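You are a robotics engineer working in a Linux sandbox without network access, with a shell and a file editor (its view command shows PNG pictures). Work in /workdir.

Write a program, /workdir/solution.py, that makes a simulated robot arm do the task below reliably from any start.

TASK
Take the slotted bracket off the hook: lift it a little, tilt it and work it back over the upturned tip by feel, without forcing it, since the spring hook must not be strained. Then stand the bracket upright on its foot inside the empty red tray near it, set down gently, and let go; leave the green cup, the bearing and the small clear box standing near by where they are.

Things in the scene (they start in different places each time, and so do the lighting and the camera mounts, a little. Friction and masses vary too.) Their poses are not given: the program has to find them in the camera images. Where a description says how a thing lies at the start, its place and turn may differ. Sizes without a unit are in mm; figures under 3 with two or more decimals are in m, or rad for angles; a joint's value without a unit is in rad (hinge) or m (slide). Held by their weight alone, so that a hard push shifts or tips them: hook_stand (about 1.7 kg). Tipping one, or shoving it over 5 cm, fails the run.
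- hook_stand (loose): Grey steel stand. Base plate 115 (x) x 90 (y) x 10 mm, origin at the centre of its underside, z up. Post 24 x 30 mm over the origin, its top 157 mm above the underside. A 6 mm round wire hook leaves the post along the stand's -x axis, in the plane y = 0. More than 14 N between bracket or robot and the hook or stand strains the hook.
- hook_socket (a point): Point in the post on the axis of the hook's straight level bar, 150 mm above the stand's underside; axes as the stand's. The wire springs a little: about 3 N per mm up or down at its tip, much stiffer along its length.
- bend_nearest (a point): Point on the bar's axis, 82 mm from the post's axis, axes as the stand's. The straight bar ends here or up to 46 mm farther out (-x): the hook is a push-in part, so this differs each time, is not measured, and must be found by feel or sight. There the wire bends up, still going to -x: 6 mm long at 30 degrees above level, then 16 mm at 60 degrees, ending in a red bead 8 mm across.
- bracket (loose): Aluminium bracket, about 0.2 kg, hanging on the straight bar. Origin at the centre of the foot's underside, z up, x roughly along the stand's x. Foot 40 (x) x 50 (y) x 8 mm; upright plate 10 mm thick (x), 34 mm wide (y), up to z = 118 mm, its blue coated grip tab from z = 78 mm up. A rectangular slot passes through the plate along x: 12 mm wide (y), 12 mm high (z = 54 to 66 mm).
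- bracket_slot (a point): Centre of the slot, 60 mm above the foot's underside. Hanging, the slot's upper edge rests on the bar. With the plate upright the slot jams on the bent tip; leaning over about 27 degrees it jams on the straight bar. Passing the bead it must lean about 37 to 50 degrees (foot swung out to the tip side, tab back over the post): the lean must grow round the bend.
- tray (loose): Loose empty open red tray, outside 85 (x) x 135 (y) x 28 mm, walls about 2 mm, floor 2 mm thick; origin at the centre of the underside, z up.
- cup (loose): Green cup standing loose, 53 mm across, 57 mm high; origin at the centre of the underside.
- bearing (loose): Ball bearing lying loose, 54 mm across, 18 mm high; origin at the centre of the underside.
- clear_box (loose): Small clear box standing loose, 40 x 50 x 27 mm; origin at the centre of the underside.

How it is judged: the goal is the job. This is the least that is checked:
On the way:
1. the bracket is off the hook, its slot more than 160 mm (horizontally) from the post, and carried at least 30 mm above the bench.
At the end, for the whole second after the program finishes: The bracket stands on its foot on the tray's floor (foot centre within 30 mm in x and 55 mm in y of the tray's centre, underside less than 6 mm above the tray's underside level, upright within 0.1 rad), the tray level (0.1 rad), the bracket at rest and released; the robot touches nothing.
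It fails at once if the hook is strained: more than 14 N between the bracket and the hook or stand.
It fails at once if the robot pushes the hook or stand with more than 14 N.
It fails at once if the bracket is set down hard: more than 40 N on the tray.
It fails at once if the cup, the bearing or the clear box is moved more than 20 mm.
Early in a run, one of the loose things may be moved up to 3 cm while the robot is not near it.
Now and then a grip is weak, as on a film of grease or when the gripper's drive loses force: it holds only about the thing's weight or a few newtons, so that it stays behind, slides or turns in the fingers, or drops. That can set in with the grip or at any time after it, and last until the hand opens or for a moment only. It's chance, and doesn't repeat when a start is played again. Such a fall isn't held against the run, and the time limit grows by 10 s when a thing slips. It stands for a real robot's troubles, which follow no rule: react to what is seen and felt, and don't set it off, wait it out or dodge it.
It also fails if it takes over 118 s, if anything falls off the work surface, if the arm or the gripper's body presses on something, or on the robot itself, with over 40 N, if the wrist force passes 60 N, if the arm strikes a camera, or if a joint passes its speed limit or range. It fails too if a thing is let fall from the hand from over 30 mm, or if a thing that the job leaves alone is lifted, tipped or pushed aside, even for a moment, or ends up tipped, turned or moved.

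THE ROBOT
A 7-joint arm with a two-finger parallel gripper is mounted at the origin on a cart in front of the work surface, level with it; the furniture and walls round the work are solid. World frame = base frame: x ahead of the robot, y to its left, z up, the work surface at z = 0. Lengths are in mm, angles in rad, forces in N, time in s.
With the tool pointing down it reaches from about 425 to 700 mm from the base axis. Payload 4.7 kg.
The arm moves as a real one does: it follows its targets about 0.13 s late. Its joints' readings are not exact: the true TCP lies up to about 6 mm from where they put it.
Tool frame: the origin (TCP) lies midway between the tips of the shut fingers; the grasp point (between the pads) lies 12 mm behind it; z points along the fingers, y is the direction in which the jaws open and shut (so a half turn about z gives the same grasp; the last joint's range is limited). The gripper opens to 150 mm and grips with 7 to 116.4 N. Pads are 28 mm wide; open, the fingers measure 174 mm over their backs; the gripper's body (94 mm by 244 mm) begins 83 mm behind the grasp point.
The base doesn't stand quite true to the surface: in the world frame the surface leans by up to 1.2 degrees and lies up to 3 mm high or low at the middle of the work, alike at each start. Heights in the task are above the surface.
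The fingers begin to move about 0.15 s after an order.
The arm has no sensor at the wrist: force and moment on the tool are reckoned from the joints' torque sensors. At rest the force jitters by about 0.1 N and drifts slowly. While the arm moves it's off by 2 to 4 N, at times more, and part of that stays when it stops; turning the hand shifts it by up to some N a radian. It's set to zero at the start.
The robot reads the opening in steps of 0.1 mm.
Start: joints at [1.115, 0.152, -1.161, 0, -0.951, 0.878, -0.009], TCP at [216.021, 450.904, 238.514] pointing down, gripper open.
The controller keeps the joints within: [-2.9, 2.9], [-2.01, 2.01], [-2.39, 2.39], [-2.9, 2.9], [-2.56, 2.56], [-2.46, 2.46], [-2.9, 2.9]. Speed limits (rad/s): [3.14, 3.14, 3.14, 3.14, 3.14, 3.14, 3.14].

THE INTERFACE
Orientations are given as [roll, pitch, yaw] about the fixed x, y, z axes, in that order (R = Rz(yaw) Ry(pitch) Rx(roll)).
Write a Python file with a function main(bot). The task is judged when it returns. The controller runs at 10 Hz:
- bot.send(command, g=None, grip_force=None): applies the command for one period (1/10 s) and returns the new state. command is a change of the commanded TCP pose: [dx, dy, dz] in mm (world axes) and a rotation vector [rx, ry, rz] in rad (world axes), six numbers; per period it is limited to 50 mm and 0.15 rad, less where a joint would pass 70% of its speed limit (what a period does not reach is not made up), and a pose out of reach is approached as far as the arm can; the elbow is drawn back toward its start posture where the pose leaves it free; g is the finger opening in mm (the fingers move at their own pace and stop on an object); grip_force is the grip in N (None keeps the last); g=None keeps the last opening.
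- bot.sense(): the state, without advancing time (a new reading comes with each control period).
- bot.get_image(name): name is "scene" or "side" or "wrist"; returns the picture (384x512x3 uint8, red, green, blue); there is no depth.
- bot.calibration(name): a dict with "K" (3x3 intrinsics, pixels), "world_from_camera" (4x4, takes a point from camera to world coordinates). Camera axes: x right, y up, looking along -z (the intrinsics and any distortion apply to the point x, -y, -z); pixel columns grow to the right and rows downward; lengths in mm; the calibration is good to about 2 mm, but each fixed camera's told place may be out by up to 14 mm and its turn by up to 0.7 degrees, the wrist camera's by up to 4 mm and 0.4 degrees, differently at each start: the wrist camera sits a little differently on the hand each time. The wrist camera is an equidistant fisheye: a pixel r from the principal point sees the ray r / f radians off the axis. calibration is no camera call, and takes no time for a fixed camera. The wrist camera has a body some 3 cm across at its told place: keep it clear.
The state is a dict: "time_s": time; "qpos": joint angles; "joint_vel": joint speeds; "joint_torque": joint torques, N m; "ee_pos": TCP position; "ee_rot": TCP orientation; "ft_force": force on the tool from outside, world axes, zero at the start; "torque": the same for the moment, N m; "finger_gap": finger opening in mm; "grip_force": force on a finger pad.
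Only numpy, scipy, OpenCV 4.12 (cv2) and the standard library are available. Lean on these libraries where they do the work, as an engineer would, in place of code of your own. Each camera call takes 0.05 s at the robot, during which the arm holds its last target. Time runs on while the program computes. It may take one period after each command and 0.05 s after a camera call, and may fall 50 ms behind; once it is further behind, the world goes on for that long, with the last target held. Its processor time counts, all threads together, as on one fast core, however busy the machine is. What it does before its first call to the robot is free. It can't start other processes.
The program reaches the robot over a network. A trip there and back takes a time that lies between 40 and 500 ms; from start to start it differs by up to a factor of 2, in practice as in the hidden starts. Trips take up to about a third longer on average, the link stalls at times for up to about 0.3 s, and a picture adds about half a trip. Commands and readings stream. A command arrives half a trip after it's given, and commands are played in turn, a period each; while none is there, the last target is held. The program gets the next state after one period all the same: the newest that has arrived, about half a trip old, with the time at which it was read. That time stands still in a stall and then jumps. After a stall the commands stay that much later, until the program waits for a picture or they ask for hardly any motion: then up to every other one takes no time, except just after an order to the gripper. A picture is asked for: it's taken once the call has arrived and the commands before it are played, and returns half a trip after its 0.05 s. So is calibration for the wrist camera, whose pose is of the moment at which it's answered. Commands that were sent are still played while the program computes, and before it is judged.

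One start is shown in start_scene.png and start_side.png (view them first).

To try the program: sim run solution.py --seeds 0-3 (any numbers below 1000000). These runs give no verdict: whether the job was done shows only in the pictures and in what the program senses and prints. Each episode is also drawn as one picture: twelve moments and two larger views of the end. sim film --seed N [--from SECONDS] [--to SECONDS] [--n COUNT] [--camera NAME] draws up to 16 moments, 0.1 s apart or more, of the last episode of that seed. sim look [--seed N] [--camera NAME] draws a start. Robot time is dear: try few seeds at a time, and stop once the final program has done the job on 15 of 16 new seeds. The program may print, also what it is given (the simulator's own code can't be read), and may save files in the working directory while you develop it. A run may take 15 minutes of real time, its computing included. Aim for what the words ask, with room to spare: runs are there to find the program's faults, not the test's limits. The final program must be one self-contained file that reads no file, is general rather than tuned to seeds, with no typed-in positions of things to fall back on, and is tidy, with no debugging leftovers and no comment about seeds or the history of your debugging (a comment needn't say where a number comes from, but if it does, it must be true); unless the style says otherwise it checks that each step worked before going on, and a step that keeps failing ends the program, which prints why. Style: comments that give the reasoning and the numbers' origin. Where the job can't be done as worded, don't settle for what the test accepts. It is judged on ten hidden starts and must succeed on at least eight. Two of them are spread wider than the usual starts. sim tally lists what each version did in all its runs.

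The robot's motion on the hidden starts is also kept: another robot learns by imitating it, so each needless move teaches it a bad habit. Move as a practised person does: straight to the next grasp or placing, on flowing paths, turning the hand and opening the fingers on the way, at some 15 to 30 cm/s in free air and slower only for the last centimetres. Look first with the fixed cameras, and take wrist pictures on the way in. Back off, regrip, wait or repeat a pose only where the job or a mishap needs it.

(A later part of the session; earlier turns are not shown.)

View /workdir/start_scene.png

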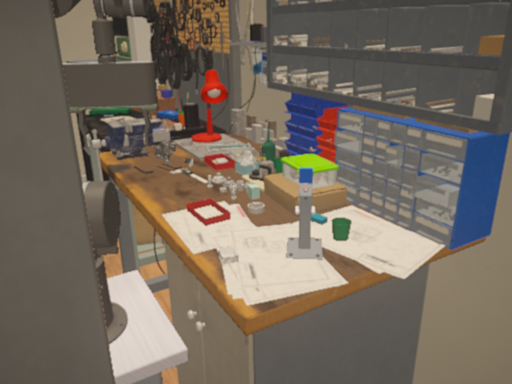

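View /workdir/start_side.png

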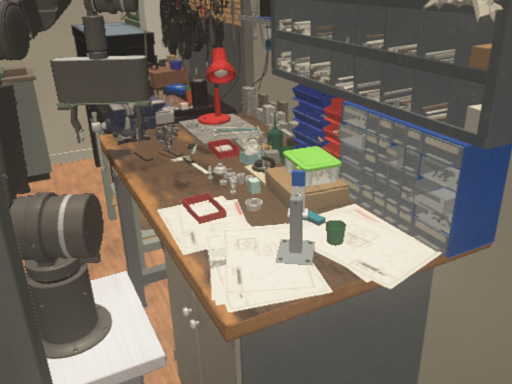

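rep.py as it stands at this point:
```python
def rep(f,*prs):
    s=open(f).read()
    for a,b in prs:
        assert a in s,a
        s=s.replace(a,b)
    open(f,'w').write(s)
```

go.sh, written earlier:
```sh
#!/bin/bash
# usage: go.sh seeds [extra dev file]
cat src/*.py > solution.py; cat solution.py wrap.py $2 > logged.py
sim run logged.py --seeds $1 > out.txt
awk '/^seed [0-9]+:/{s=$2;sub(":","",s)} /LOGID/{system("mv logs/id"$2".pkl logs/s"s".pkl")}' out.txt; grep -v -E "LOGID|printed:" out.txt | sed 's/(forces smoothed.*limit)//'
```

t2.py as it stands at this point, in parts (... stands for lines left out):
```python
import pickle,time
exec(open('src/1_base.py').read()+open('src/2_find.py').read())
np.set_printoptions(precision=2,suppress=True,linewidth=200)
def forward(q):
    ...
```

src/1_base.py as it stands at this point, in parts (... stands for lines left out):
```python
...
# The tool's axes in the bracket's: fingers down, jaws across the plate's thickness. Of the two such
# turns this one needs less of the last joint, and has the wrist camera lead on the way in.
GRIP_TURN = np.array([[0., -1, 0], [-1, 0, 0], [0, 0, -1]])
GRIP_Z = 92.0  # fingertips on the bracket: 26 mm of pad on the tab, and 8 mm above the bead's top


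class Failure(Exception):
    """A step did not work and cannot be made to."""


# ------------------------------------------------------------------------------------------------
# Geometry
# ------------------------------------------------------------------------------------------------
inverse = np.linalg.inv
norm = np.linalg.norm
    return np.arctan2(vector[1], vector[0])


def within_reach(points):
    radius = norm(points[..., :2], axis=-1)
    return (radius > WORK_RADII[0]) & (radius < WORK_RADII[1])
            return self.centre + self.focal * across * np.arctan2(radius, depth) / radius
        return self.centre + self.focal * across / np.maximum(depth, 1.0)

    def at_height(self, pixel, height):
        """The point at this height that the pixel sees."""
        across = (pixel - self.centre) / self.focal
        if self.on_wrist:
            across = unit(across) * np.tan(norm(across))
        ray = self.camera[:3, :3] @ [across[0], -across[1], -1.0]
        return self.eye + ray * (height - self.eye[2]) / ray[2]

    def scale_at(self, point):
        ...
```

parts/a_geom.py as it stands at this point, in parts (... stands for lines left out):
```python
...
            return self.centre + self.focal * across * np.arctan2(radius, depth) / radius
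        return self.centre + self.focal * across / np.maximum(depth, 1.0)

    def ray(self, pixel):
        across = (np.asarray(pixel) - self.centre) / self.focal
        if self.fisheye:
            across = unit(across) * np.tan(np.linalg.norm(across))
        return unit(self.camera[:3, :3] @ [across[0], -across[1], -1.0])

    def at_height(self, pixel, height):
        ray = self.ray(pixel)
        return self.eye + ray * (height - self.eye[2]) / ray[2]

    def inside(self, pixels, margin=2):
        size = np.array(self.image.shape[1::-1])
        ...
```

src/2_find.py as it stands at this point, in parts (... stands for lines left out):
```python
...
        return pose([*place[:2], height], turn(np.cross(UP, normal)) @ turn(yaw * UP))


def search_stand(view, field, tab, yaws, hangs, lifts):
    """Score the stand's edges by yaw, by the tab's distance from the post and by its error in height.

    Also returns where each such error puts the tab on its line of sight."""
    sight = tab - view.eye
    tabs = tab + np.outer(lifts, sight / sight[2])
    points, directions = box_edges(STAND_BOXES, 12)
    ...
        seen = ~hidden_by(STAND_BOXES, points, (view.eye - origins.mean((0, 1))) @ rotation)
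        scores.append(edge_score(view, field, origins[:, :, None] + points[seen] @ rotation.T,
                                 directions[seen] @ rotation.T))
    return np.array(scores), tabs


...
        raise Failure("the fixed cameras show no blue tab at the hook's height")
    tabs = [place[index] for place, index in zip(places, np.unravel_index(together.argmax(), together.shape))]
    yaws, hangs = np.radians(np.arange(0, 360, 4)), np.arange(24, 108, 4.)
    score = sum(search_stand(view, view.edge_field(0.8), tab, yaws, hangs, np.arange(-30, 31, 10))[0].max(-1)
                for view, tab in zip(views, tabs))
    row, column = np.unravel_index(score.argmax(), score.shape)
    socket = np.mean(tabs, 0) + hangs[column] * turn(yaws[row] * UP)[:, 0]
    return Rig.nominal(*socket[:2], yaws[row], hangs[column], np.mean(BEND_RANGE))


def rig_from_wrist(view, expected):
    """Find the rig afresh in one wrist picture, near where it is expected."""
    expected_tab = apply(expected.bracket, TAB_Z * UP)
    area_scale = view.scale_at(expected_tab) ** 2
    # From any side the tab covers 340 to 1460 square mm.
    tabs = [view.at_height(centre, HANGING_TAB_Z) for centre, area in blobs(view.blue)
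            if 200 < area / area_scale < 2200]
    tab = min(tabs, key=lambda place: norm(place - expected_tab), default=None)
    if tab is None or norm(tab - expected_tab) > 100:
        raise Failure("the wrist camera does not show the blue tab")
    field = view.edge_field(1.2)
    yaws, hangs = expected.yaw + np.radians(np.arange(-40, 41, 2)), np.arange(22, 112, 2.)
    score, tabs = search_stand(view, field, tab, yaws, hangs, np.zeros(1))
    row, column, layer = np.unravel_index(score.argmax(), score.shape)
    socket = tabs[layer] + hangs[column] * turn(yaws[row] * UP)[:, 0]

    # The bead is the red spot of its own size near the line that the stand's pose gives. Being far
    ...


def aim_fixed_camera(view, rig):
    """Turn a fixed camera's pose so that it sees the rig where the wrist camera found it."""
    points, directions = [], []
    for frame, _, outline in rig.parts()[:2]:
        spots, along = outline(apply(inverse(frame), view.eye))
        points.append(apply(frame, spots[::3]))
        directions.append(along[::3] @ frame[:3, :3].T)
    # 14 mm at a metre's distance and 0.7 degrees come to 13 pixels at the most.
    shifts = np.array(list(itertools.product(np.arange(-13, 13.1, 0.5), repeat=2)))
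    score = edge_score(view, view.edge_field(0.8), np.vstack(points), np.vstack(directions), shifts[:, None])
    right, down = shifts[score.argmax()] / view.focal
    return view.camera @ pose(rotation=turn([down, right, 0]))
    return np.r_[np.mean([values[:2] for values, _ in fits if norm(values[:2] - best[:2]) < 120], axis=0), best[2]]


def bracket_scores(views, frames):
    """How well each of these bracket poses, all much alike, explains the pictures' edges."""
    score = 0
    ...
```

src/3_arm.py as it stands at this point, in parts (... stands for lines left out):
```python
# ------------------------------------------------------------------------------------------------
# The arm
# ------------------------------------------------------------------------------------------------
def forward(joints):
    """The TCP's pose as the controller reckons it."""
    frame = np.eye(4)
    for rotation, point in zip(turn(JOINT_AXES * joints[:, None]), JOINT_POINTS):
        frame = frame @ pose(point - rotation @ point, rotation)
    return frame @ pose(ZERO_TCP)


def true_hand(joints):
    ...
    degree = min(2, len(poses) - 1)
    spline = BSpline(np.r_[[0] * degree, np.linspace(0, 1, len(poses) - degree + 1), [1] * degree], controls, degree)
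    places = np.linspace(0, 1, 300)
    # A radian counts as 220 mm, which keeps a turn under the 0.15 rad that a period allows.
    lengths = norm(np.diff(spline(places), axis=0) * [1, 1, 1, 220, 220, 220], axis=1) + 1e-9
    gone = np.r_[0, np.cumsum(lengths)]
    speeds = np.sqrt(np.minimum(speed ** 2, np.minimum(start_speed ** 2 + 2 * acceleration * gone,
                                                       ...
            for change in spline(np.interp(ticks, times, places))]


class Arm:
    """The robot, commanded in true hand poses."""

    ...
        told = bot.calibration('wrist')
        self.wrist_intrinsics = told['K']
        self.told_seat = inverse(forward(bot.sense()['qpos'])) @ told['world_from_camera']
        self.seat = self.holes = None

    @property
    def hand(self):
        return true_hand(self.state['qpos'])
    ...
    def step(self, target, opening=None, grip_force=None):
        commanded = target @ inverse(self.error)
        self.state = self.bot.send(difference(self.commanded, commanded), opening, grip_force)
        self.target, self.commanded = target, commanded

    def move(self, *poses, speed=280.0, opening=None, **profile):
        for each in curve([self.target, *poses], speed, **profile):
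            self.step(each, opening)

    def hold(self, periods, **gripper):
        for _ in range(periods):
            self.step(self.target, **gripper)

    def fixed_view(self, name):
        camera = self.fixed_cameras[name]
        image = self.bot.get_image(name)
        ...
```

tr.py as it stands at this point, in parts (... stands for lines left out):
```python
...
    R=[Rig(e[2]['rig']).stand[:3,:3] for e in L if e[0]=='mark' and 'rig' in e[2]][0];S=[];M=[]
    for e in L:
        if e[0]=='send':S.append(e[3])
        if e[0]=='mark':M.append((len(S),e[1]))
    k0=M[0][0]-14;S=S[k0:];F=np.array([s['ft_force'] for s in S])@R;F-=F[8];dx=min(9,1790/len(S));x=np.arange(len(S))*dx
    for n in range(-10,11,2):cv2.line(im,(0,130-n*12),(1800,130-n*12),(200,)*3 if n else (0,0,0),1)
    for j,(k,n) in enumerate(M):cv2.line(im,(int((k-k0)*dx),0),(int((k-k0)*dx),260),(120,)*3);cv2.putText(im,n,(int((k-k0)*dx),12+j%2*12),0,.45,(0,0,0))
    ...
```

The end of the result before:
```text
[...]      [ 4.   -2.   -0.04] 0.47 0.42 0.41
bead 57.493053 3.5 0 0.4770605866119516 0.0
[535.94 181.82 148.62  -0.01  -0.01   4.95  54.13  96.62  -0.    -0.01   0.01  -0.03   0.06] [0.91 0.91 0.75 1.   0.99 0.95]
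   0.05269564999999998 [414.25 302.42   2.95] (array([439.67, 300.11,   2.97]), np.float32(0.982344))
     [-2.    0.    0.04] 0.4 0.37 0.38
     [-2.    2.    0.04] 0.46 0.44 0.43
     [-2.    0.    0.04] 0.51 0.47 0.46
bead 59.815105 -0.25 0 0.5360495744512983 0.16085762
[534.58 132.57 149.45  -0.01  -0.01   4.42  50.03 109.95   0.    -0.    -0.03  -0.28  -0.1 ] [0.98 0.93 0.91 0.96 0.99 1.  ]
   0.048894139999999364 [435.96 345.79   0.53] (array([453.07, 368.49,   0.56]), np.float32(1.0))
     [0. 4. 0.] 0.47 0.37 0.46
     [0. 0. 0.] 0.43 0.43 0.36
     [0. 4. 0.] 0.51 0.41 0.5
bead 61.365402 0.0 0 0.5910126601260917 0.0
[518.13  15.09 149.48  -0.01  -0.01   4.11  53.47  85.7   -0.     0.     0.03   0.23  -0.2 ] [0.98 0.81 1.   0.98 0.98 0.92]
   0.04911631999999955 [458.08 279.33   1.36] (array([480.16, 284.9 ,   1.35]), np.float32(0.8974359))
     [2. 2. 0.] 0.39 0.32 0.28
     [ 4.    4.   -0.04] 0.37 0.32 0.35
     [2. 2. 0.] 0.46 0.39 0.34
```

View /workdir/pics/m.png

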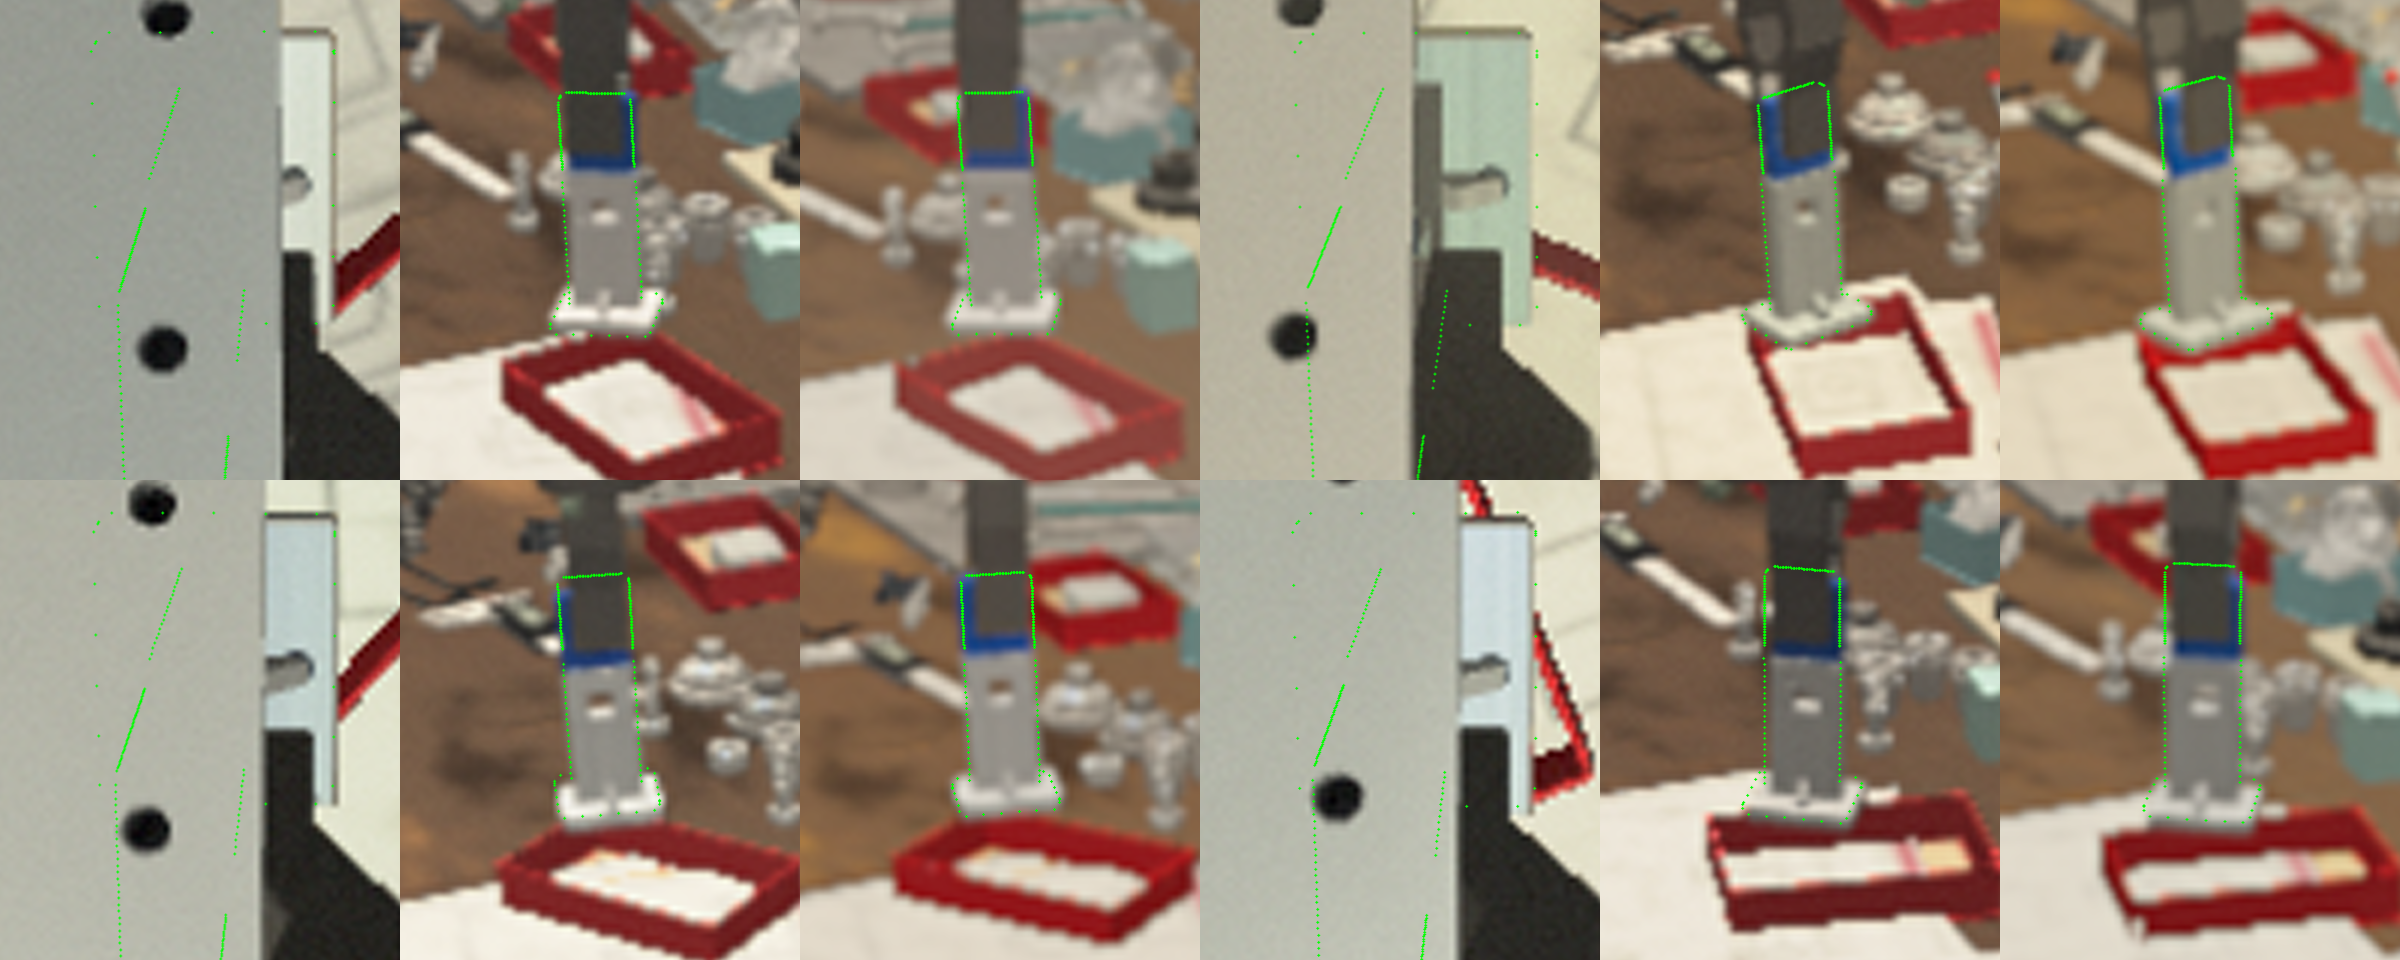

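```bash
cd /workdir; python3 - <<'E'
from rep import rep
import re
rep('src/1_base.py',
('''    """A step did not work and cannot be made to."""
''','''    """A step did not work and cannot be made to."""


class Dropped(Exception):
    """The fingers have shut on nothing."""
'''),
("8 mm above the bead's top\n","""8 mm above the bead's top
PAD_DEPTH = 12.0  # from the fingertips to the grasp point
PAD_HALF_WIDTH = 14.0
# Room taken, in the tool frame, by the nearly shut fingers, their roots, the body and the wrist.
HAND_BOXES = np.array([[[-16., -35, -50], [16, 35, 0]], [[-25, -80, -95], [25, 80, -50]],
                       [[-47, -122, -190], [47, 122, -95]], [[-85, -60, -420], [60, 60, -190]]])
"""),
('''    def at_height(self, pixel, height):
        """The point at this height that the pixel sees."""
''','''    def ray(self, pixel):
'''),
('''        ray = self.camera[:3, :3] @ [across[0], -across[1], -1.0]
''','''        return unit(self.camera[:3, :3] @ [across[0], -across[1], -1.0])

    def at_height(self, pixel, height):
        """The point at this height that the pixel sees."""
        ray = self.ray(pixel)
'''),
("def within_reach(points):","def raised(frame, height):\n    return pose(height * UP) @ frame\n\n\ndef within_reach(points):"))
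s=open('src/2_find.py').read()
s=re.sub(r"    print\('bead'.*\n","",s)
s=s.replace('''    score, tabs = search_stand(view, field, tab, yaws, hangs, np.zeros(1))
    row, column, layer = np.unravel_index(score.argmax(), score.shape)
    socket = tabs[layer] +''','''    score = search_stand(view, tab, yaws, hangs, blur=1.2)
    row, column = np.unravel_index(score.argmax(), score.shape)
    socket = tab +''').replace("    field = view.edge_field(1.2)\n","").replace("np.arange(22, 112, 2.)","np.arange(22, BEND_RANGE[1], 2)")
s=s.replace('''def search_stand(view, field, tab, yaws, hangs, lifts):
    """Score the stand's edges by yaw, by the tab's distance from the post and by its error in height.

    Also returns where each such error puts the tab on its line of sight."""
''','''def search_stand(view, tab, yaws, hangs, blur, lifts=(0,)):
    """Score the stand's edges by its yaw and by the tab's distance from the post.

    The lifts slide the tab along its line of sight, to allow for a camera's error in height."""
    field = view.edge_field(blur)
''').replace("return np.array(scores), tabs","return np.max(scores, axis=-1)").replace("search_stand(view, view.edge_field(0.8), tab, yaws, hangs, np.arange(-30, 31, 10))[0].max(-1)\n                for","search_stand(view, tab, yaws, hangs, 0.8, range(-30, 31, 10)) for")
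s=s.replace('''    area_scale = view.scale_at(expected_tab) ** 2
    # From any side the tab covers 340 to 1460 square mm.
    tabs = [view.at_height(centre, HANGING_TAB_Z) for centre, area in blobs(view.blue)
            if 200 < area / area_scale < 2200]
''','''    tabs = [view.at_height(pixel, HANGING_TAB_Z) for pixel in tab_pixels(view, expected_tab)]
''').replace("def rig_from_wrist",'''def tab_pixels(view, near):
    """Blue patches of about the tab's size, which from any side is 340 to 1460 square mm."""
    return [centre for centre, area in blobs(view.blue) if 200 < area / view.scale_at(near) ** 2 < 2600]


def rig_from_wrist''')
s=s.replace('''

def search_stand''','''
    def clearance(self, frame, boxes):
        """How far boxes in this pose keep from the post and the hook."""
        post = np.array(list(itertools.product((-9, 9), (-12, 12), np.linspace(10, 153, 9))))
        wire = np.vstack([np.outer(np.arange(0, self.bar_length, 8), [1, 0, 0]), KNEE, BEAD])
        points = apply(inverse(frame), np.vstack([apply(self.stand, post), apply(self.bend, wire)]))
        outside = np.maximum(np.maximum(boxes[:, None, 0] - points, points - boxes[:, None, 1]), 0)
        return norm(outside, axis=-1).min() - BEAD_RADIUS


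def search_stand''',1)
s=s[:s.index("def bracket_scores")]+'''def bracket_scores(view, frames, points, directions):
    """The edge score of these points of the bracket in each of many poses."""
    rotations = frames[:, :3, :3].transpose(0, 2, 1)
    return edge_score(view, view.edge_field(0.8), points @ rotations + frames[:, None, :3, 3], directions @ rotations)


def turned_about(point, rotations, places):
    """Poses for all pairs of a rotation and a place to which the point is taken."""
    frames = np.tile(np.eye(4), (len(rotations), len(places), 1, 1))
    frames[..., :3, :3] = rotations[:, None]
    frames[..., :3, 3] = places - (rotations @ point)[:, None]
    return frames.reshape(-1, 4, 4)


def slip_in_hand(view, hand, held):
    """How the bracket has slid and turned between the pads, in the tool frame, or None if it has not."""
    points, directions = box_edges(BRACKET_BOXES, 9)
    seen = ~hidden_by(BRACKET_BOXES, points, apply(inverse(hand @ held), view.eye)) & (points[:, 2] < GRIP_Z)
    pads = -PAD_DEPTH * UP
    slides = np.array(list(itertools.product(range(-9, 10, 3), [0], range(-6, 25, 2))))
    slips = turned_about(pads, turn(np.outer(np.radians(np.arange(-45, 46, 2.5)), [0, 1, 0])), pads + slides)
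    score = bracket_scores(view, hand @ slips @ held, points[seen], directions[seen])
    # A fixed camera places the bracket only to some 5 mm, so a slip must clearly beat all that is as near.
    foot_moved = norm((slips @ held)[:, :3, 3] - held[:3, 3], axis=1)
    if score.max() < max(0.25, score[foot_moved < 6].max() + 0.05):
        return None
    return slips[score.argmax()]


def shows_tab(view, bracket):
    """Whether the tab is seen where this pose of the bracket puts it."""
    spots = np.array(list(itertools.product([0], (-9, 0, 9), TAB_Z + np.array([-10, 0, 10]))))
    return sample(view.blue, view.project(apply(bracket, spots))).mean() > 0.5


def fallen_bracket(views, near):
    """The pose of a bracket that lies or stands anyhow, from two wrist pictures, or None."""
    tabs = []
    for pixels in itertools.product(*(tab_pixels(view, near) for view in views)):
        rays = np.array([view.ray(pixel) for view, pixel in zip(views, pixels)])
        ranges = np.linalg.lstsq(rays.T * [1, -1], views[1].eye - views[0].eye, rcond=None)[0]
        ends = [view.eye for view in views] + rays * ranges[:, None]
        if norm(ends[0] - ends[1]) < 10 and -15 < ends[0, 2] < 130 and norm((ends[0] - near)[:2]) < 250:
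            tabs.append(ends.mean(0))
    # By heading, by lean from upright to a little past lying, and by spin about its own length.
    angles = list(itertools.product(range(0, 360, 5), (0, 40, 55, 65, 75, 85, 94, 98, 105), (0, 45, 90, 135)))
    rotations = Rotation.from_euler('ZYZ', angles, degrees=True).as_matrix()
    for tab in sorted(tabs, key=lambda tab: norm(tab - near))[:3]:
        frames = turned_about(TAB_Z * UP, rotations, tab[None])
        score = sum(bracket_scores(view, frames, *box_edges(BRACKET_BOXES, 14)) for view in views)
        fits = []
        for frame in frames[np.argsort(-score)[:6]]:
            def model(values, frame=frame):
                return [bracket_part(frame @ pose(TAB_Z * UP + values[:3], turn(values[3:])) @ pose(-TAB_Z * UP))]

            values, support = fit_outlines(views, model, np.zeros(6), np.repeat([8, 0.3], 3), (4, 3, 2))
            fits.append((support.mean(), model(values)[0][0]))
        support, frame = max(fits, key=lambda fit: fit[0])
        if support > 0.6:
            return frame
    return None


'''
open('src/2_find.py','w').write(s)

rep('src/3_arm.py',
('''def forward(joints):
    """The TCP's pose as the controller reckons it."""
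    frame = np.eye(4)
    for rotation, point in zip(turn(JOINT_AXES * joints[:, None]), JOINT_POINTS):
        frame = frame @ pose(point - rotation @ point, rotation)
    return frame @ pose(ZERO_TCP)
''','''def links(joints):
    """How each link has moved from where it is with all joints at zero."""
    return list(itertools.accumulate((pose(point - rotation @ point, rotation) for rotation, point
                                      in zip(turn(JOINT_AXES * joints[:, None]), JOINT_POINTS)), np.matmul))


def forward(joints):
    """The TCP's pose as the controller reckons it."""
    return links(joints)[-1] @ pose(ZERO_TCP)
'''),
('''class Arm:''','''def rehearse(joints, poses):
    """About the joints with which the arm would end this move, or None if it would leave their safe ranges."""
    for target in curve([forward(joints), *poses], FREE_SPEED):
        for _ in range(2):
            frames = links(joints)
            tcp = frames[-1] @ pose(ZERO_TCP)
            axes = np.array([frame[:3, :3] @ axis for frame, axis in zip(frames, JOINT_AXES)])
            levers = tcp[:3, 3] - [apply(frame, point) for frame, point in zip(frames, JOINT_POINTS)]
            jacobian = np.hstack([np.cross(axes, levers), axes]).T * POSE_SCALE[:, None]
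            miss = difference(tcp, target) * POSE_SCALE
            homeward = 0.1 * (START_JOINTS - joints)  # the controller draws the free elbow back like this
            joints = joints + homeward + jacobian.T @ np.linalg.solve(jacobian @ jacobian.T + 25 * np.eye(6),
                                                                      miss - jacobian @ homeward)
        if norm(miss) > 15 or np.any(joints < SAFE_JOINTS[0]) or np.any(joints > SAFE_JOINTS[1]):
            return None
    return joints


class Arm:'''),
('''    # A radian counts as 220 mm, which keeps a turn under the 0.15 rad that a period allows.
''',''),("* [1, 1, 1, 220, 220, 220]","* POSE_SCALE"),
("def links(joints)",'''FREE_SPEED = 280.0  # mm/s
# A radian counts as 220 mm, which at that speed keeps a turn under the 0.15 rad a period allows.
POSE_SCALE = np.repeat([1, 220], 3)
# A little inside the controller's ranges, with the elbow bent, and short of the 2.27 rad of the sixth
# joint at which the outstretched arm was felt to touch something.
SAFE_JOINTS = np.array([[-2.7, -1.8, -2.25, -2.7, -2.3, -2.1, -2.8], [2.7, 1.8, -0.2, 2.7, 2.3, 2.1, 2.8]])


def links(joints)'''),
("speed=280.0","speed=FREE_SPEED"),
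("        self.seat = self.holes = None\n","        self.seat = self.holes = None\n        self.gripped_width = None\n"),
("        self.target, self.commanded = target, commanded\n","""        self.target, self.commanded = target, commanded
        if self.gripped_width and self.gap < self.gripped_width / 2:
            self.gripped_width = None
            raise Dropped
"""),
("    def fixed_view(self","""    def await_grip(self, width, grip_force):
        \"\"\"Wait for the closing fingers; whether they hold something of this width, and firmly.\"\"\"
        for _ in range(12):  # the fingers' delay, the longest trip and a stall come to about a second
            if self.state['grip_force'] > 0.6 * grip_force:
                self.gripped_width = width if abs(self.gap - width) < 0.25 * width else None
                break
            self.hold(1)
        return self.gripped_width is not None

    def release(self, opening):
        self.gripped_width = None
        clear = min(self.gap + 4, opening - 1)
        for _ in range(20):
            self.hold(1, opening=opening)
            if self.gap > clear:
                return
        raise Failure("the fingers do not open")

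    def fixed_view(self"""))
E
cat > src/4_job.py <<'E'
# ------------------------------------------------------------------------------------------------
# The job
# ------------------------------------------------------------------------------------------------
# The slot's way round the bend: out and up from the end of the straight bar, and the lean in degrees.
# For each lean, the place is that with the most room between the wire and the slot's four edges. The
# least room, 1.3 mm, is at the bead; the last row has the slot 5 mm clear of it.
BEND_PATH = np.array([[-16, 0, 0], [-9, 0, 4], [-4, 0.1, 10], [-0.3, 0.9, 19], [2.1, 2.4, 29], [4.5, 3.9, 39],
                      [7.1, 6.6, 46], [9.4, 11.1, 49], [12.7, 16.0, 49], [16.4, 20.6, 49], [22.3, 27.4, 49]])
HOOK_REBOUND = 0.3  # the wire is seen under the bracket's 2 N, and rises by about this when relieved
BAR_SPEED = 35.0  # mm/s along the straight bar
BEND_SPEED = 11.0  # and round the bend, where a degree of lean counts as 0.4 mm
FELT_FORCE = 2.5  # in free motion the reading wanders by up to about this
STOP_FORCE = 4.5  # a level push of 5 to 6 N at the hook's height would begin to tip the stand
# The arm gives about 1 mm per 5 N and a touch is felt half a second late: this lands with some 10 N.
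LANDING_SPEED = 4.0
GRIP_FORCE = 40.0
FINGER_ROOM = 26.0  # opening beyond the width that is to be gripped
HOVER = 55.0  # the foot's height over the tray's floor for the last look: twice the walls'
TRAVEL_Z = 300.0  # a TCP this high carries the bracket over the stand, however it is held
TRIES = 3


class SlotPath:
    """Hand poses that lead the slot along the hook, by the distance gone."""

    def __init__(self, rig):
        knots = np.vstack([[-rig.bar_length, 0, 0], [BEND_PATH[0, 0] - 1, 0, 0], BEND_PATH])
        gone = np.r_[0, np.cumsum(norm(np.diff(knots, axis=0) * [1, 1, 0.4], axis=1))]
        self.bend = raised(rig.bend, HOOK_REBOUND)
        self.spline = PchipInterpolator(gone, knots)
        self.start = np.interp(rig.hang - rig.bar_length, knots[:, 0], gone)
        self.bar_end, self.bead, self.end = gone[2], gone[-2], gone[-1]

    def hand(self, gone):
        out, up, lean = self.spline(gone)
        return (self.bend @ pose([-out, 0, up], turn([0, np.radians(lean), 0]))
                @ pose((GRIP_Z - SLOT_Z) * UP, GRIP_TURN))

    def speed(self, gone):
        return min(BAR_SPEED, BEND_SPEED + 2 * max(0, self.bar_end + 4 - gone))


class Job:
    def __init__(self, bot):
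        self.arm = Arm(bot)
        self.first_views = {name: self.arm.fixed_view(name) for name in self.arm.fixed_cameras}
        self.aimed = {}
        self.rig = rough_rig(list(self.first_views.values()))
        self.tray = rough_tray(self.first_views.values())
        self.held = inverse(pose(GRIP_Z * UP, GRIP_TURN))  # the bracket in the tool frame

    def run(self):
        fetch = self.fetch_from_hook
        for _ in range(TRIES):
            try:
                fetch()
                if self.set_down():
                    return
                print("The bracket does not stand where it was put.")
            except Dropped:
                print("The bracket slipped out of the fingers.")
            fetch = self.fetch_from_bench
        raise Failure(f"the bracket is not standing in the tray after {TRIES} tries")

    # -- Looking ----------------------------------------------------------------------------------
    def fixed_view(self, name):
        view = self.arm.fixed_view(name)
        if name not in self.aimed:
            self.aimed[name] = aim_fixed_camera(view, self.rig)
        view.camera = self.aimed[name]
        return view

    def update_tray(self, view):
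        """Find the tray again, since it may have been moved. Returns whether this picture shows it."""
        tray, score = fit_tray(view, self.tray, self.rig.on_bench(self.tray)[2, 3],
                               self.tray[2] + np.radians(np.arange(-30, 31, 5)))
        if score > 0.65:
            self.tray = tray
        return score > 0.65

    def beside_tab(self, offset, tilt=0.0):
        return (pose(apply(self.rig.bracket, TAB_Z * UP), self.rig.stand[:3, :3])
                @ pose(offset, turn([tilt, 0, 0]) @ GRIP_TURN))

    def measure_rig(self):
        """Two wrist pictures on the way in: one aslant, which gives the heights, and one from above.

        Both are taken short of the tab, as the hand's plate hides what is under the fingers."""
        arm = self.arm
        for _ in range(TRIES):
            slant = self.beside_tab([-10, -165, 75], tilt=0.38)
            arm.move(slant, opening=10 + FINGER_ROOM)
            first = arm.wrist_view()
            try:
                self.rig = rig_from_wrist(first, self.rig)
            except Failure as why:
                print(f"Looking again: {why}.")
                self.rig = rough_rig([arm.fixed_view(name) for name in arm.fixed_cameras])
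                continue
            arm.move(self.beside_tab([-8, -80, 35]))
            rig, support = self.rig.refined([first, arm.wrist_view()], (3, 2, 2))
            if support.min() > 0.5 and support.mean() > 0.78:
                self.rig = rig
                return
            print("Looking again: the two wrist pictures disagree.")
        raise Failure("the stand and its hook could not be measured")

    def look_at(self, place, side):
        """A wrist picture of a place on the bench, from above the stand's height and to one side."""
        arm = self.arm
        outward = unit(place * [1, 1, 0])
        tcp = outward * np.clip(norm(place[:2]) - 130, 400, 600) + side * np.cross(UP, outward) + 230 * UP
        hand = pose(tcp, turn((heading(outward) - np.pi / 2) * UP) @ GRIP_TURN)
        for _ in range(4):  # aim the clear, upper part of the picture at the place
            camera = hand @ arm.seat
            aim = unit(camera[:3, :3] @ [0, 0.4, -1])
            hand = pose(tcp, turn(np.cross(aim, unit(place - camera[:3, 3]))) @ hand[:3, :3])
        arm.move(raised(arm.target, max(0, 230 - arm.target[2, 3])), hand)
        return arm.wrist_view()

    # -- Off the hook -----------------------------------------------------------------------------
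    def fetch_from_hook(self):
        arm = self.arm
        for _ in range(TRIES):
            self.measure_rig()
            # Coming 1.5 mm too deep lets the joints reverse, which is jerky, before the fingers shut.
            grasp = self.grasp_on_bar()
            arm.move(raised(grasp, 40), raised(grasp, -1.5), speed=180, acceleration=350)
            for _ in range(TRIES):
                outcome = self.grip_tab() or self.work_off()
                if outcome is None:
                    self.carry_from_hook()
                    return
                print(f"Gripping anew: {outcome}.")
                arm.release(10 + FINGER_ROOM)
                if outcome != 'weak grip':  # then the measurement is in doubt as well
                    break
            arm.move(raised(arm.target, 45))
        raise Failure(f"the bracket would not come off the hook ({outcome})")

    def grasp_on_bar(self):
        """Square to the bar: the pads turn the bracket the few degrees that it may hang askew."""
        return pose(apply(self.rig.bracket, SLOT_Z * UP), self.rig.stand[:3, :3]) @ pose(-SLOT_Z * UP) @ inverse(self.held)

    def grip_tab(self):
        """Shut the fingers on the hanging tab. Returns what went wrong, if anything."""
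        arm = self.arm
        grasp = self.grasp_on_bar()
        for opening, depth in ((28, 1.5), (20, 1.2), (15, 0.8), (11, 0.4), (0, 0)):  # slowly, not to set it swinging
            arm.step(raised(grasp, -depth), opening, GRIP_FORCE)
        self.update_tray(self.fixed_view('side'))  # this fills the wait for the fingers
        if arm.await_grip(10, GRIP_FORCE):
            return None
        return 'weak grip' if abs(arm.gap - 10) < 2.5 else 'missed the tab'

    def work_off(self):
        """Lift the slot to the wire's middle and lead it off the hook. Returns what went wrong, if anything.

        In that case the bracket is back on the straight bar."""
        arm = self.arm
        path = SlotPath(self.rig)
        gone = furthest = path.start
        unloaded = arm.force
        arm.move(path.hand(gone), speed=10, acceleration=60)
        # The force reading drifts by up to 6 N in the turn, so a push is what departs from its recent level.
        level = unloaded - 2 * UP
        give = np.zeros(3)
        speed = stalled = 0
        for count in itertools.count():
            if gone >= path.end:
                return None
            weak = arm.state['grip_force'] < GRIP_FORCE / 3 and gone < path.bead
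            if weak or stalled > 4 / PERIOD:
                self.hang_back(path, gone, give)
                return 'weak grip' if weak else 'the slot binds'
            push = arm.force - level
            size = norm(push)
            level = level + push * (0.15 if size < FELT_FORCE else 0.05 / size)
            # Give way across the wire. At 3 N/mm and half a second's delay a higher gain would hunt.
            excess = unit(push) * max(0, size - FELT_FORCE)
            along = arm.target[:3, 1]
            give = 0.99 * give + 0.08 * (excess - along * (excess @ along))
            give *= min(1, 4 / (norm(give) + 1e-9))
            # Slow down as a push grows, stop at STOP_FORCE, and draw back beyond it.
            share = np.clip((STOP_FORCE - size) / (STOP_FORCE - FELT_FORCE), -0.5, 1)
            speed = min(speed + 7, share * (path.speed(gone) if share > 0 else BEND_SPEED))
            gone = np.clip(gone + speed * PERIOD, path.start, path.end)
            furthest, stalled = (gone, 0) if gone > furthest + 1 else (furthest, stalled + 1)
            arm.step(pose(give) @ path.hand(gone))

    def hang_back(self, path, gone, give):
        """Go back the same way to the straight bar, and lower the bracket on to it."""
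        while gone > path.bar_end:
            gone -= BEND_SPEED * PERIOD
            give = 0.9 * give
            self.arm.step(pose(give) @ path.hand(gone))
        values = self.rig.values.copy()
        values[6], values[8:11] = gone, 0
        self.rig = Rig(values)
        self.arm.move(raised(self.grasp_on_bar(), 1), speed=10, acceleration=60)

    def carry_from_hook(self):
        """Swing clear of the bead and upright, and over to the tray."""
        arm, rig = self.arm, self.rig
        landing = next(self.landings(rig.yaw), None)
        if landing is None:
            raise Failure("the stand leaves no room for the hand at the tray")
        # Stopping 15 mm to one side brings more of the tray out from behind the hand's plate.
        hover = raised(landing, HOVER) @ pose([0, 15, 0])
        for extra in (0, 20, 40, 60):  # swing wider and higher if the way to the tray passes the hook
            # Upright, the foot reaches 32 mm from the slot's axis; the job asks for 160 mm from the post.
            out = max(45 - BEAD[0], 185 - rig.bar_length) + extra / 2
            away = rig.bend @ pose([-out, 0, 55 + extra], turn([0, 0.5, 0])) @ pose(-SLOT_Z * UP) @ inverse(self.held)
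            route = curve([arm.target, away, raised(hover, 75 + extra), hover], 240, start_speed=BEND_SPEED)
            brackets = [hand @ self.held for hand in route[3:]]
            farthest = max(norm((apply(bracket, SLOT_Z * UP) - rig.stand[:3, 3])[:2]) for bracket in brackets)
            if farthest > 170 and min(rig.clearance(bracket, BRACKET_BOXES) for bracket in brackets) > 12:
                break
        for hand in route:
            arm.step(hand)

    # -- Into the tray ----------------------------------------------------------------------------
    def landing(self, yaw, shift):
        """The hand's pose with the bracket standing in the tray, shifted along it from its middle."""
        place = apply(self.rig.on_bench(self.tray, self.tray[2]), [0, shift, 0])
        return self.rig.on_bench(place, yaw) @ pose(TRAY_FLOOR * UP) @ inverse(self.held)

    def landings(self, yaw):
        """Such poses that can be come down on clear of the stand, those nearest this yaw first."""
        for change, shift in itertools.product(sorted(range(-160, 181, 20), key=abs), (0, -25, 25)):
            hand = self.landing(yaw + np.radians(change), shift)
            if all(min(self.rig.clearance(above, HAND_BOXES), self.rig.clearance(above @ self.held, BRACKET_BOXES)) > 10
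                   for above in (raised(hand, height) for height in range(0, 161, 40))):
                yield hand

    def set_down(self):
        """From above the tray: look, land the foot by feel and let go. Returns whether it stands."""
        arm = self.arm
        yaw = heading((arm.target @ self.held)[:, 0])
        arm.hold(2)
        side = self.fixed_view('side')
        slip = slip_in_hand(side, arm.hand, self.held)
        if slip is not None:
            print("The bracket has slid in the fingers; allowing for it.")
            self.held = slip @ self.held
        if not (self.update_tray(arm.wrist_view(settle=0)) or self.update_tray(side)):
            self.tray = rough_tray([side, self.fixed_view('scene')])
        landing = next(self.landings(yaw), None)
        if landing is None:
            raise Failure("the stand leaves no room for the hand at the tray")
        # The floor is met 0 to 2 mm above where it is reckoned; a slip is known only to about 5 mm.
        margin = 4.0 if slip is None else 10.0
        arm.move(raised(landing, HOVER - 8), raised(landing, TRAY_HEIGHT), raised(landing, margin),
                 speed=150, acceleration=250, end_speed=LANDING_SPEED)
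        self.feel_down(margin + 15, LANDING_SPEED, 3.0)
        standing = arm.hand @ self.held
        arm.step(arm.hand)  # stop pressing
        arm.release(arm.gripped_width + FINGER_ROOM)
        back = arm.target @ pose([0, 0, -45])
        arm.move(back, raised(back, 25), speed=200)
        return any(shows_tab(self.fixed_view(name), standing) for name in ('side', 'scene'))

    def feel_down(self, depth, speed, force):
        """Go down until something bears on the hand with this force, or for this depth at most."""
        arm = self.arm
        readings = []
        for _ in range(round(depth / (speed * PERIOD))):
            arm.step(raised(arm.target, -speed * PERIOD))
            readings.append(arm.force[2])
            # The first readings still show the braking before, so they must be passed by twice as much.
            settled = readings[5:]
            if readings[-1] > min(min(settled, default=np.inf) + force, min(readings) + 2 * force):
                return

    # -- After a fall -----------------------------------------------------------------------------
    def fetch_from_bench(self):
        """Find the fallen bracket, pick it up, and bring it upright over the tray."""
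        arm = self.arm
        lost_at = self.rig.on_bench(apply(arm.hand @ self.held, WEIGHT_Z * UP))[:3, 3]
        for _ in range(TRIES):
            arm.release(10 + FINGER_ROOM)
            grasp, width, way_in, way_out = self.plan_pick(self.find_fallen(lost_at))
            arm.move(*way_in, opening=width + FINGER_ROOM, end_speed=20)
            self.feel_down(way_in[-1][2, 3] - grasp[2, 3], 20, 6.0)
            # Gripped from the side, its weight twists it in the pads, so the grip is firmer.
            for opening in (width + 14, width + 7, width + 2, 0):
                arm.hold(1, opening=opening, grip_force=2 * GRIP_FORCE)
            if arm.await_grip(width, 2 * GRIP_FORCE):
                self.held = inverse(arm.hand) @ grasp @ self.held
                self.held[1, 3] = 0  # the pads have centred it
                arm.move(*way_out, speed=220, acceleration=350)
                return
            print("Gripping anew: no firm hold on the fallen bracket.")
            arm.release(width + FINGER_ROOM)
        raise Failure("the fallen bracket could not be gripped")

    def find_fallen(self, lost_at):
        """Look where a fixed camera shows new blue, and else where the bracket was lost."""
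        self.arm.move(raised(self.arm.target, max(1, 230 - self.arm.target[2, 3])))
        places = []
        for name, before in self.first_views.items():
            view = self.fixed_view(name)
            new_blue = view.blue - cv2.dilate(before.blue, np.ones((3, 3)))
            spots = [view.at_height(centre, 15) for centre, area in blobs(new_blue) if area > 12]
            places += sorted((spot for spot in spots if norm(spot - lost_at) < 350),
                             key=lambda spot: norm(spot - lost_at))[:1]
        for place in [*sorted(places, key=lambda place: norm(place - lost_at))[:1], lost_at]:
            views = [self.look_at(place, side) for side in (-50, 50)]
            bracket = fallen_bracket(views, place)
            if bracket is not None:
                return bracket
        raise Failure("the fallen bracket is nowhere to be seen")

    def side_grasps(self, bracket):
        """Ways to take the fallen bracket as (hand, width), those that slant the hand least first.

        The quarter turn that stands it up is shared between a slant at the pick and one at the tray."""
        found = []
        for axis, sign, angle in itertools.product((0, 1), (-1, 1), np.radians([0, -45, 45, -60, 60, -75, 75, -88, 88])):
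            jaws = sign * np.eye(3)[axis]
            fingers = turn(angle * jaws) @ -UP
            # From the side the pads go lower down the plate, where a lying one stands higher off the bench.
            tips = GRIP_Z * UP if angle == 0 else 82 * UP + 8 * fingers
            hand = bracket @ pose(tips, np.c_[np.cross(jaws, fingers), jaws, fingers])
            width = 2 * BRACKET_BOXES[2, 1, axis]
            slant = np.arccos(np.clip(-hand[2, 2], -1, 1))
            if slant > 1.0 or abs(hand[2, 1]) > 0.5:
                continue
            bench = self.rig.on_bench(hand[:3, 3])[2, 3]
            lowest = hand[2, 3] - PAD_HALF_WIDTH * abs(hand[2, 0]) - (width + FINGER_ROOM) / 2 * abs(hand[2, 1])
            lift = max(0, bench + TRAY_FLOOR + 1.5 - lowest)
            hand = hand @ pose(lift * unit(hand[2, :3] * [1, 0, 1]))
            if min(self.rig.clearance(raised(hand, height), HAND_BOXES) for height in range(0, 161, 40)) > 10:
                found.append((slant ** 2 + 0.6 * angle ** 2, hand, width))
        return [choice[1:] for choice in sorted(found, key=lambda choice: choice[0])]

    def plan_pick(self, bracket):
        """The first grasp that the arm can reach and carry on to the tray, with the ways in and out."""
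        arm = self.arm

        def high(hand):
            return raised(hand, TRAVEL_Z - hand[2, 3])

        for grasp, width in self.side_grasps(bracket):
            way_in = [raised(grasp, 220 - grasp[2, 3]), raised(grasp, 120), raised(grasp, 30)]
            joints = rehearse(arm.state['qpos'], [*way_in, grasp])
            if joints is None:
                continue
            self.held = inverse(grasp) @ bracket
            upright = Rotation.align_vectors(UP, bracket[:3, 2])[0].as_matrix() @ bracket[:3, :3]
            for landing in self.landings(heading(upright[:, 0])):
                way_out = [raised(grasp, 120), high(grasp), high(landing), raised(landing, HOVER)]
                if rehearse(joints, [*way_out, landing]) is not None:
                    return grasp, width, way_in, way_out
        raise Failure("the fallen bracket lies where the hand cannot take it and stand it up")


def main(bot):
    try:
        Job(bot).run()
        print("The bracket stands in the tray.")
    except Failure as why:
        print(f"Stopped: {why}.")
E
cat >> wrap.py <<'E'
def _mk(n):
    f=getattr(Job,n)
    def g(self,*a,**k):
        REC.mark(n,rig=self.rig.values,tray=self.tray,held=self.held);r=f(self,*a,**k)
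        if n=='measure_rig':print('rig',self.rig.values)
        if n=='update_tray':print('tray',r,self.tray)
        if n=='find_fallen':print('fallen',r[:3].ravel())
        if n=='feel_down':B=self.arm.hand@self.held;print('foot',apply(inverse(self.rig.on_bench(self.tray,self.tray[2])),B[:3,3]))
        return r
    setattr(Job,n,g)
for n in 'measure_rig grip_tab work_off hang_back carry_from_hook set_down feel_down update_tray find_fallen'.split():_mk(n)
E
python3 - <<'E'
from rep import rep
rep('tr.py',("if e[0]=='mark':M","if e[0]=='mark' and e[1] not in('measure_rig','update_tray'):M"),("M[0][0]-14","M[1][0]-9"))
rep('src/2_find.py',('''    points, directions = [], []
    for frame, _, outline in rig.parts()[:2]:
        spots, along = outline(apply(inverse(frame), view.eye))
        points.append(apply(frame, spots[::3]))
        directions.append(along[::3] @ frame[:3, :3].T)
''','''    points, directions = box_outline(STAND_BOXES, STAND_EDGES, apply(inverse(rig.stand), view.eye))
'''),("np.vstack(points), np.vstack(directions), shifts[:, None])","apply(rig.stand, points[::3]),\n                       directions[::3] @ rig.stand[:3, :3].T, shifts[:, None])"),("it sees the rig where","it sees the stand where"))
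E
./go.sh 4-9; python3 tr.py 4 5 6 7 8 9
```

View /workdir/pics/m.png

```text
seed 4: ran (25.02 s, 0.74 s of it while the program computed)
  peaks : {'wrist_N': 11.29, 'joint_speed': 0.37}
    rig [496.61 168.5  147.98  -0.01  -0.01   4.63  46.79 111.48   0.01  -0.01   0.05  -0.25   0.3 ]
    tray True [444.11 302.91   1.67]
    tray True [444.26 305.71   1.66]
    foot [-0.3  -0.14  1.78]
    The bracket stands in the tray.
seed 5: ran (23.35 s, 0.75 s of it while the program computed)
  peaks : {'wrist_N': 9.12, 'joint_speed': 0.35}
    rig [566.38 -19.26 151.32  -0.01  -0.01   4.08  54.42  83.7    0.     0.    -0.05   0.    -0.42]
    tray True [440.29 294.23   1.93]
    tray True [441.99 301.81   1.9 ]
    foot [ 0.12 -0.06  2.87]
    The bracket stands in the tray.
seed 6: ran (24.51 s, 0.72 s of it while the program computed)
  peaks : {'wrist_N': 10.89, 'joint_speed': 0.34}
    rig [467.99  34.73 148.66  -0.01  -0.01   4.64  51.55 128.45  -0.    -0.     0.02  -0.02  -0.42]
    tray True [438.45 318.08   2.62]
    tray True [440.49 331.59   2.59]
    foot [-0.12  0.03  3.67]
    The bracket stands in the tray.
seed 7: ran (22.92 s, 0.82 s of it while the program computed)
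  peaks : {'wrist_N': 10.15, 'joint_speed': 0.3}
    rig [549.7  107.47 149.11  -0.01  -0.01   4.6   59.9   93.72   0.    -0.01  -0.04  -0.1   -0.  ]
    tray True [366.27 280.55   0.34]
    tray True [365.96 289.16   0.37]
    foot [ 0.31 -0.43  1.7 ]
    The bracket stands in the tray.
seed 8: ran (24.67 s, 0.75 s of it while the program computed)
  peaks : {'wrist_N': 11.66, 'joint_speed': 0.39}
    rig [532.94 207.68 148.57  -0.01  -0.01   4.41  54.84 122.23   0.    -0.    -0.05   0.2    0.2 ]
    tray True [372.61 301.8    2.94]
    tray True [372.91 308.37   2.98]
    foot [-0.11  0.05  1.12]
    The bracket stands in the tray.
seed 9: ran (25.16 s, 0.72 s of it while the program computed)
  peaks : {'wrist_N': 9.51, 'joint_speed': 0.32}
    rig [513.97 101.5  150.13  -0.01  -0.01   4.75  49.7  104.44  -0.01  -0.01   0.04  -0.73   0.08]
    tray True [499.29 341.97   2.51]
    tray True [496.14 344.41   2.46]
    foot [-0.15 -0.02  2.26]
    The bracket stands in the tray.
seed 4 drawn, picture: /workdir/pics/film_27_4.png
seed 5 drawn, picture: /workdir/pics/film_27_5.png
seed 6 drawn, picture: /workdir/pics/film_27_6.png
seed 7 drawn, picture: /workdir/pics/film_27_7.png
seed 8 drawn, picture: /workdir/pics/film_27_8.png
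seed 9 drawn, picture: /workdir/pics/film_27_9.png
6 run
```

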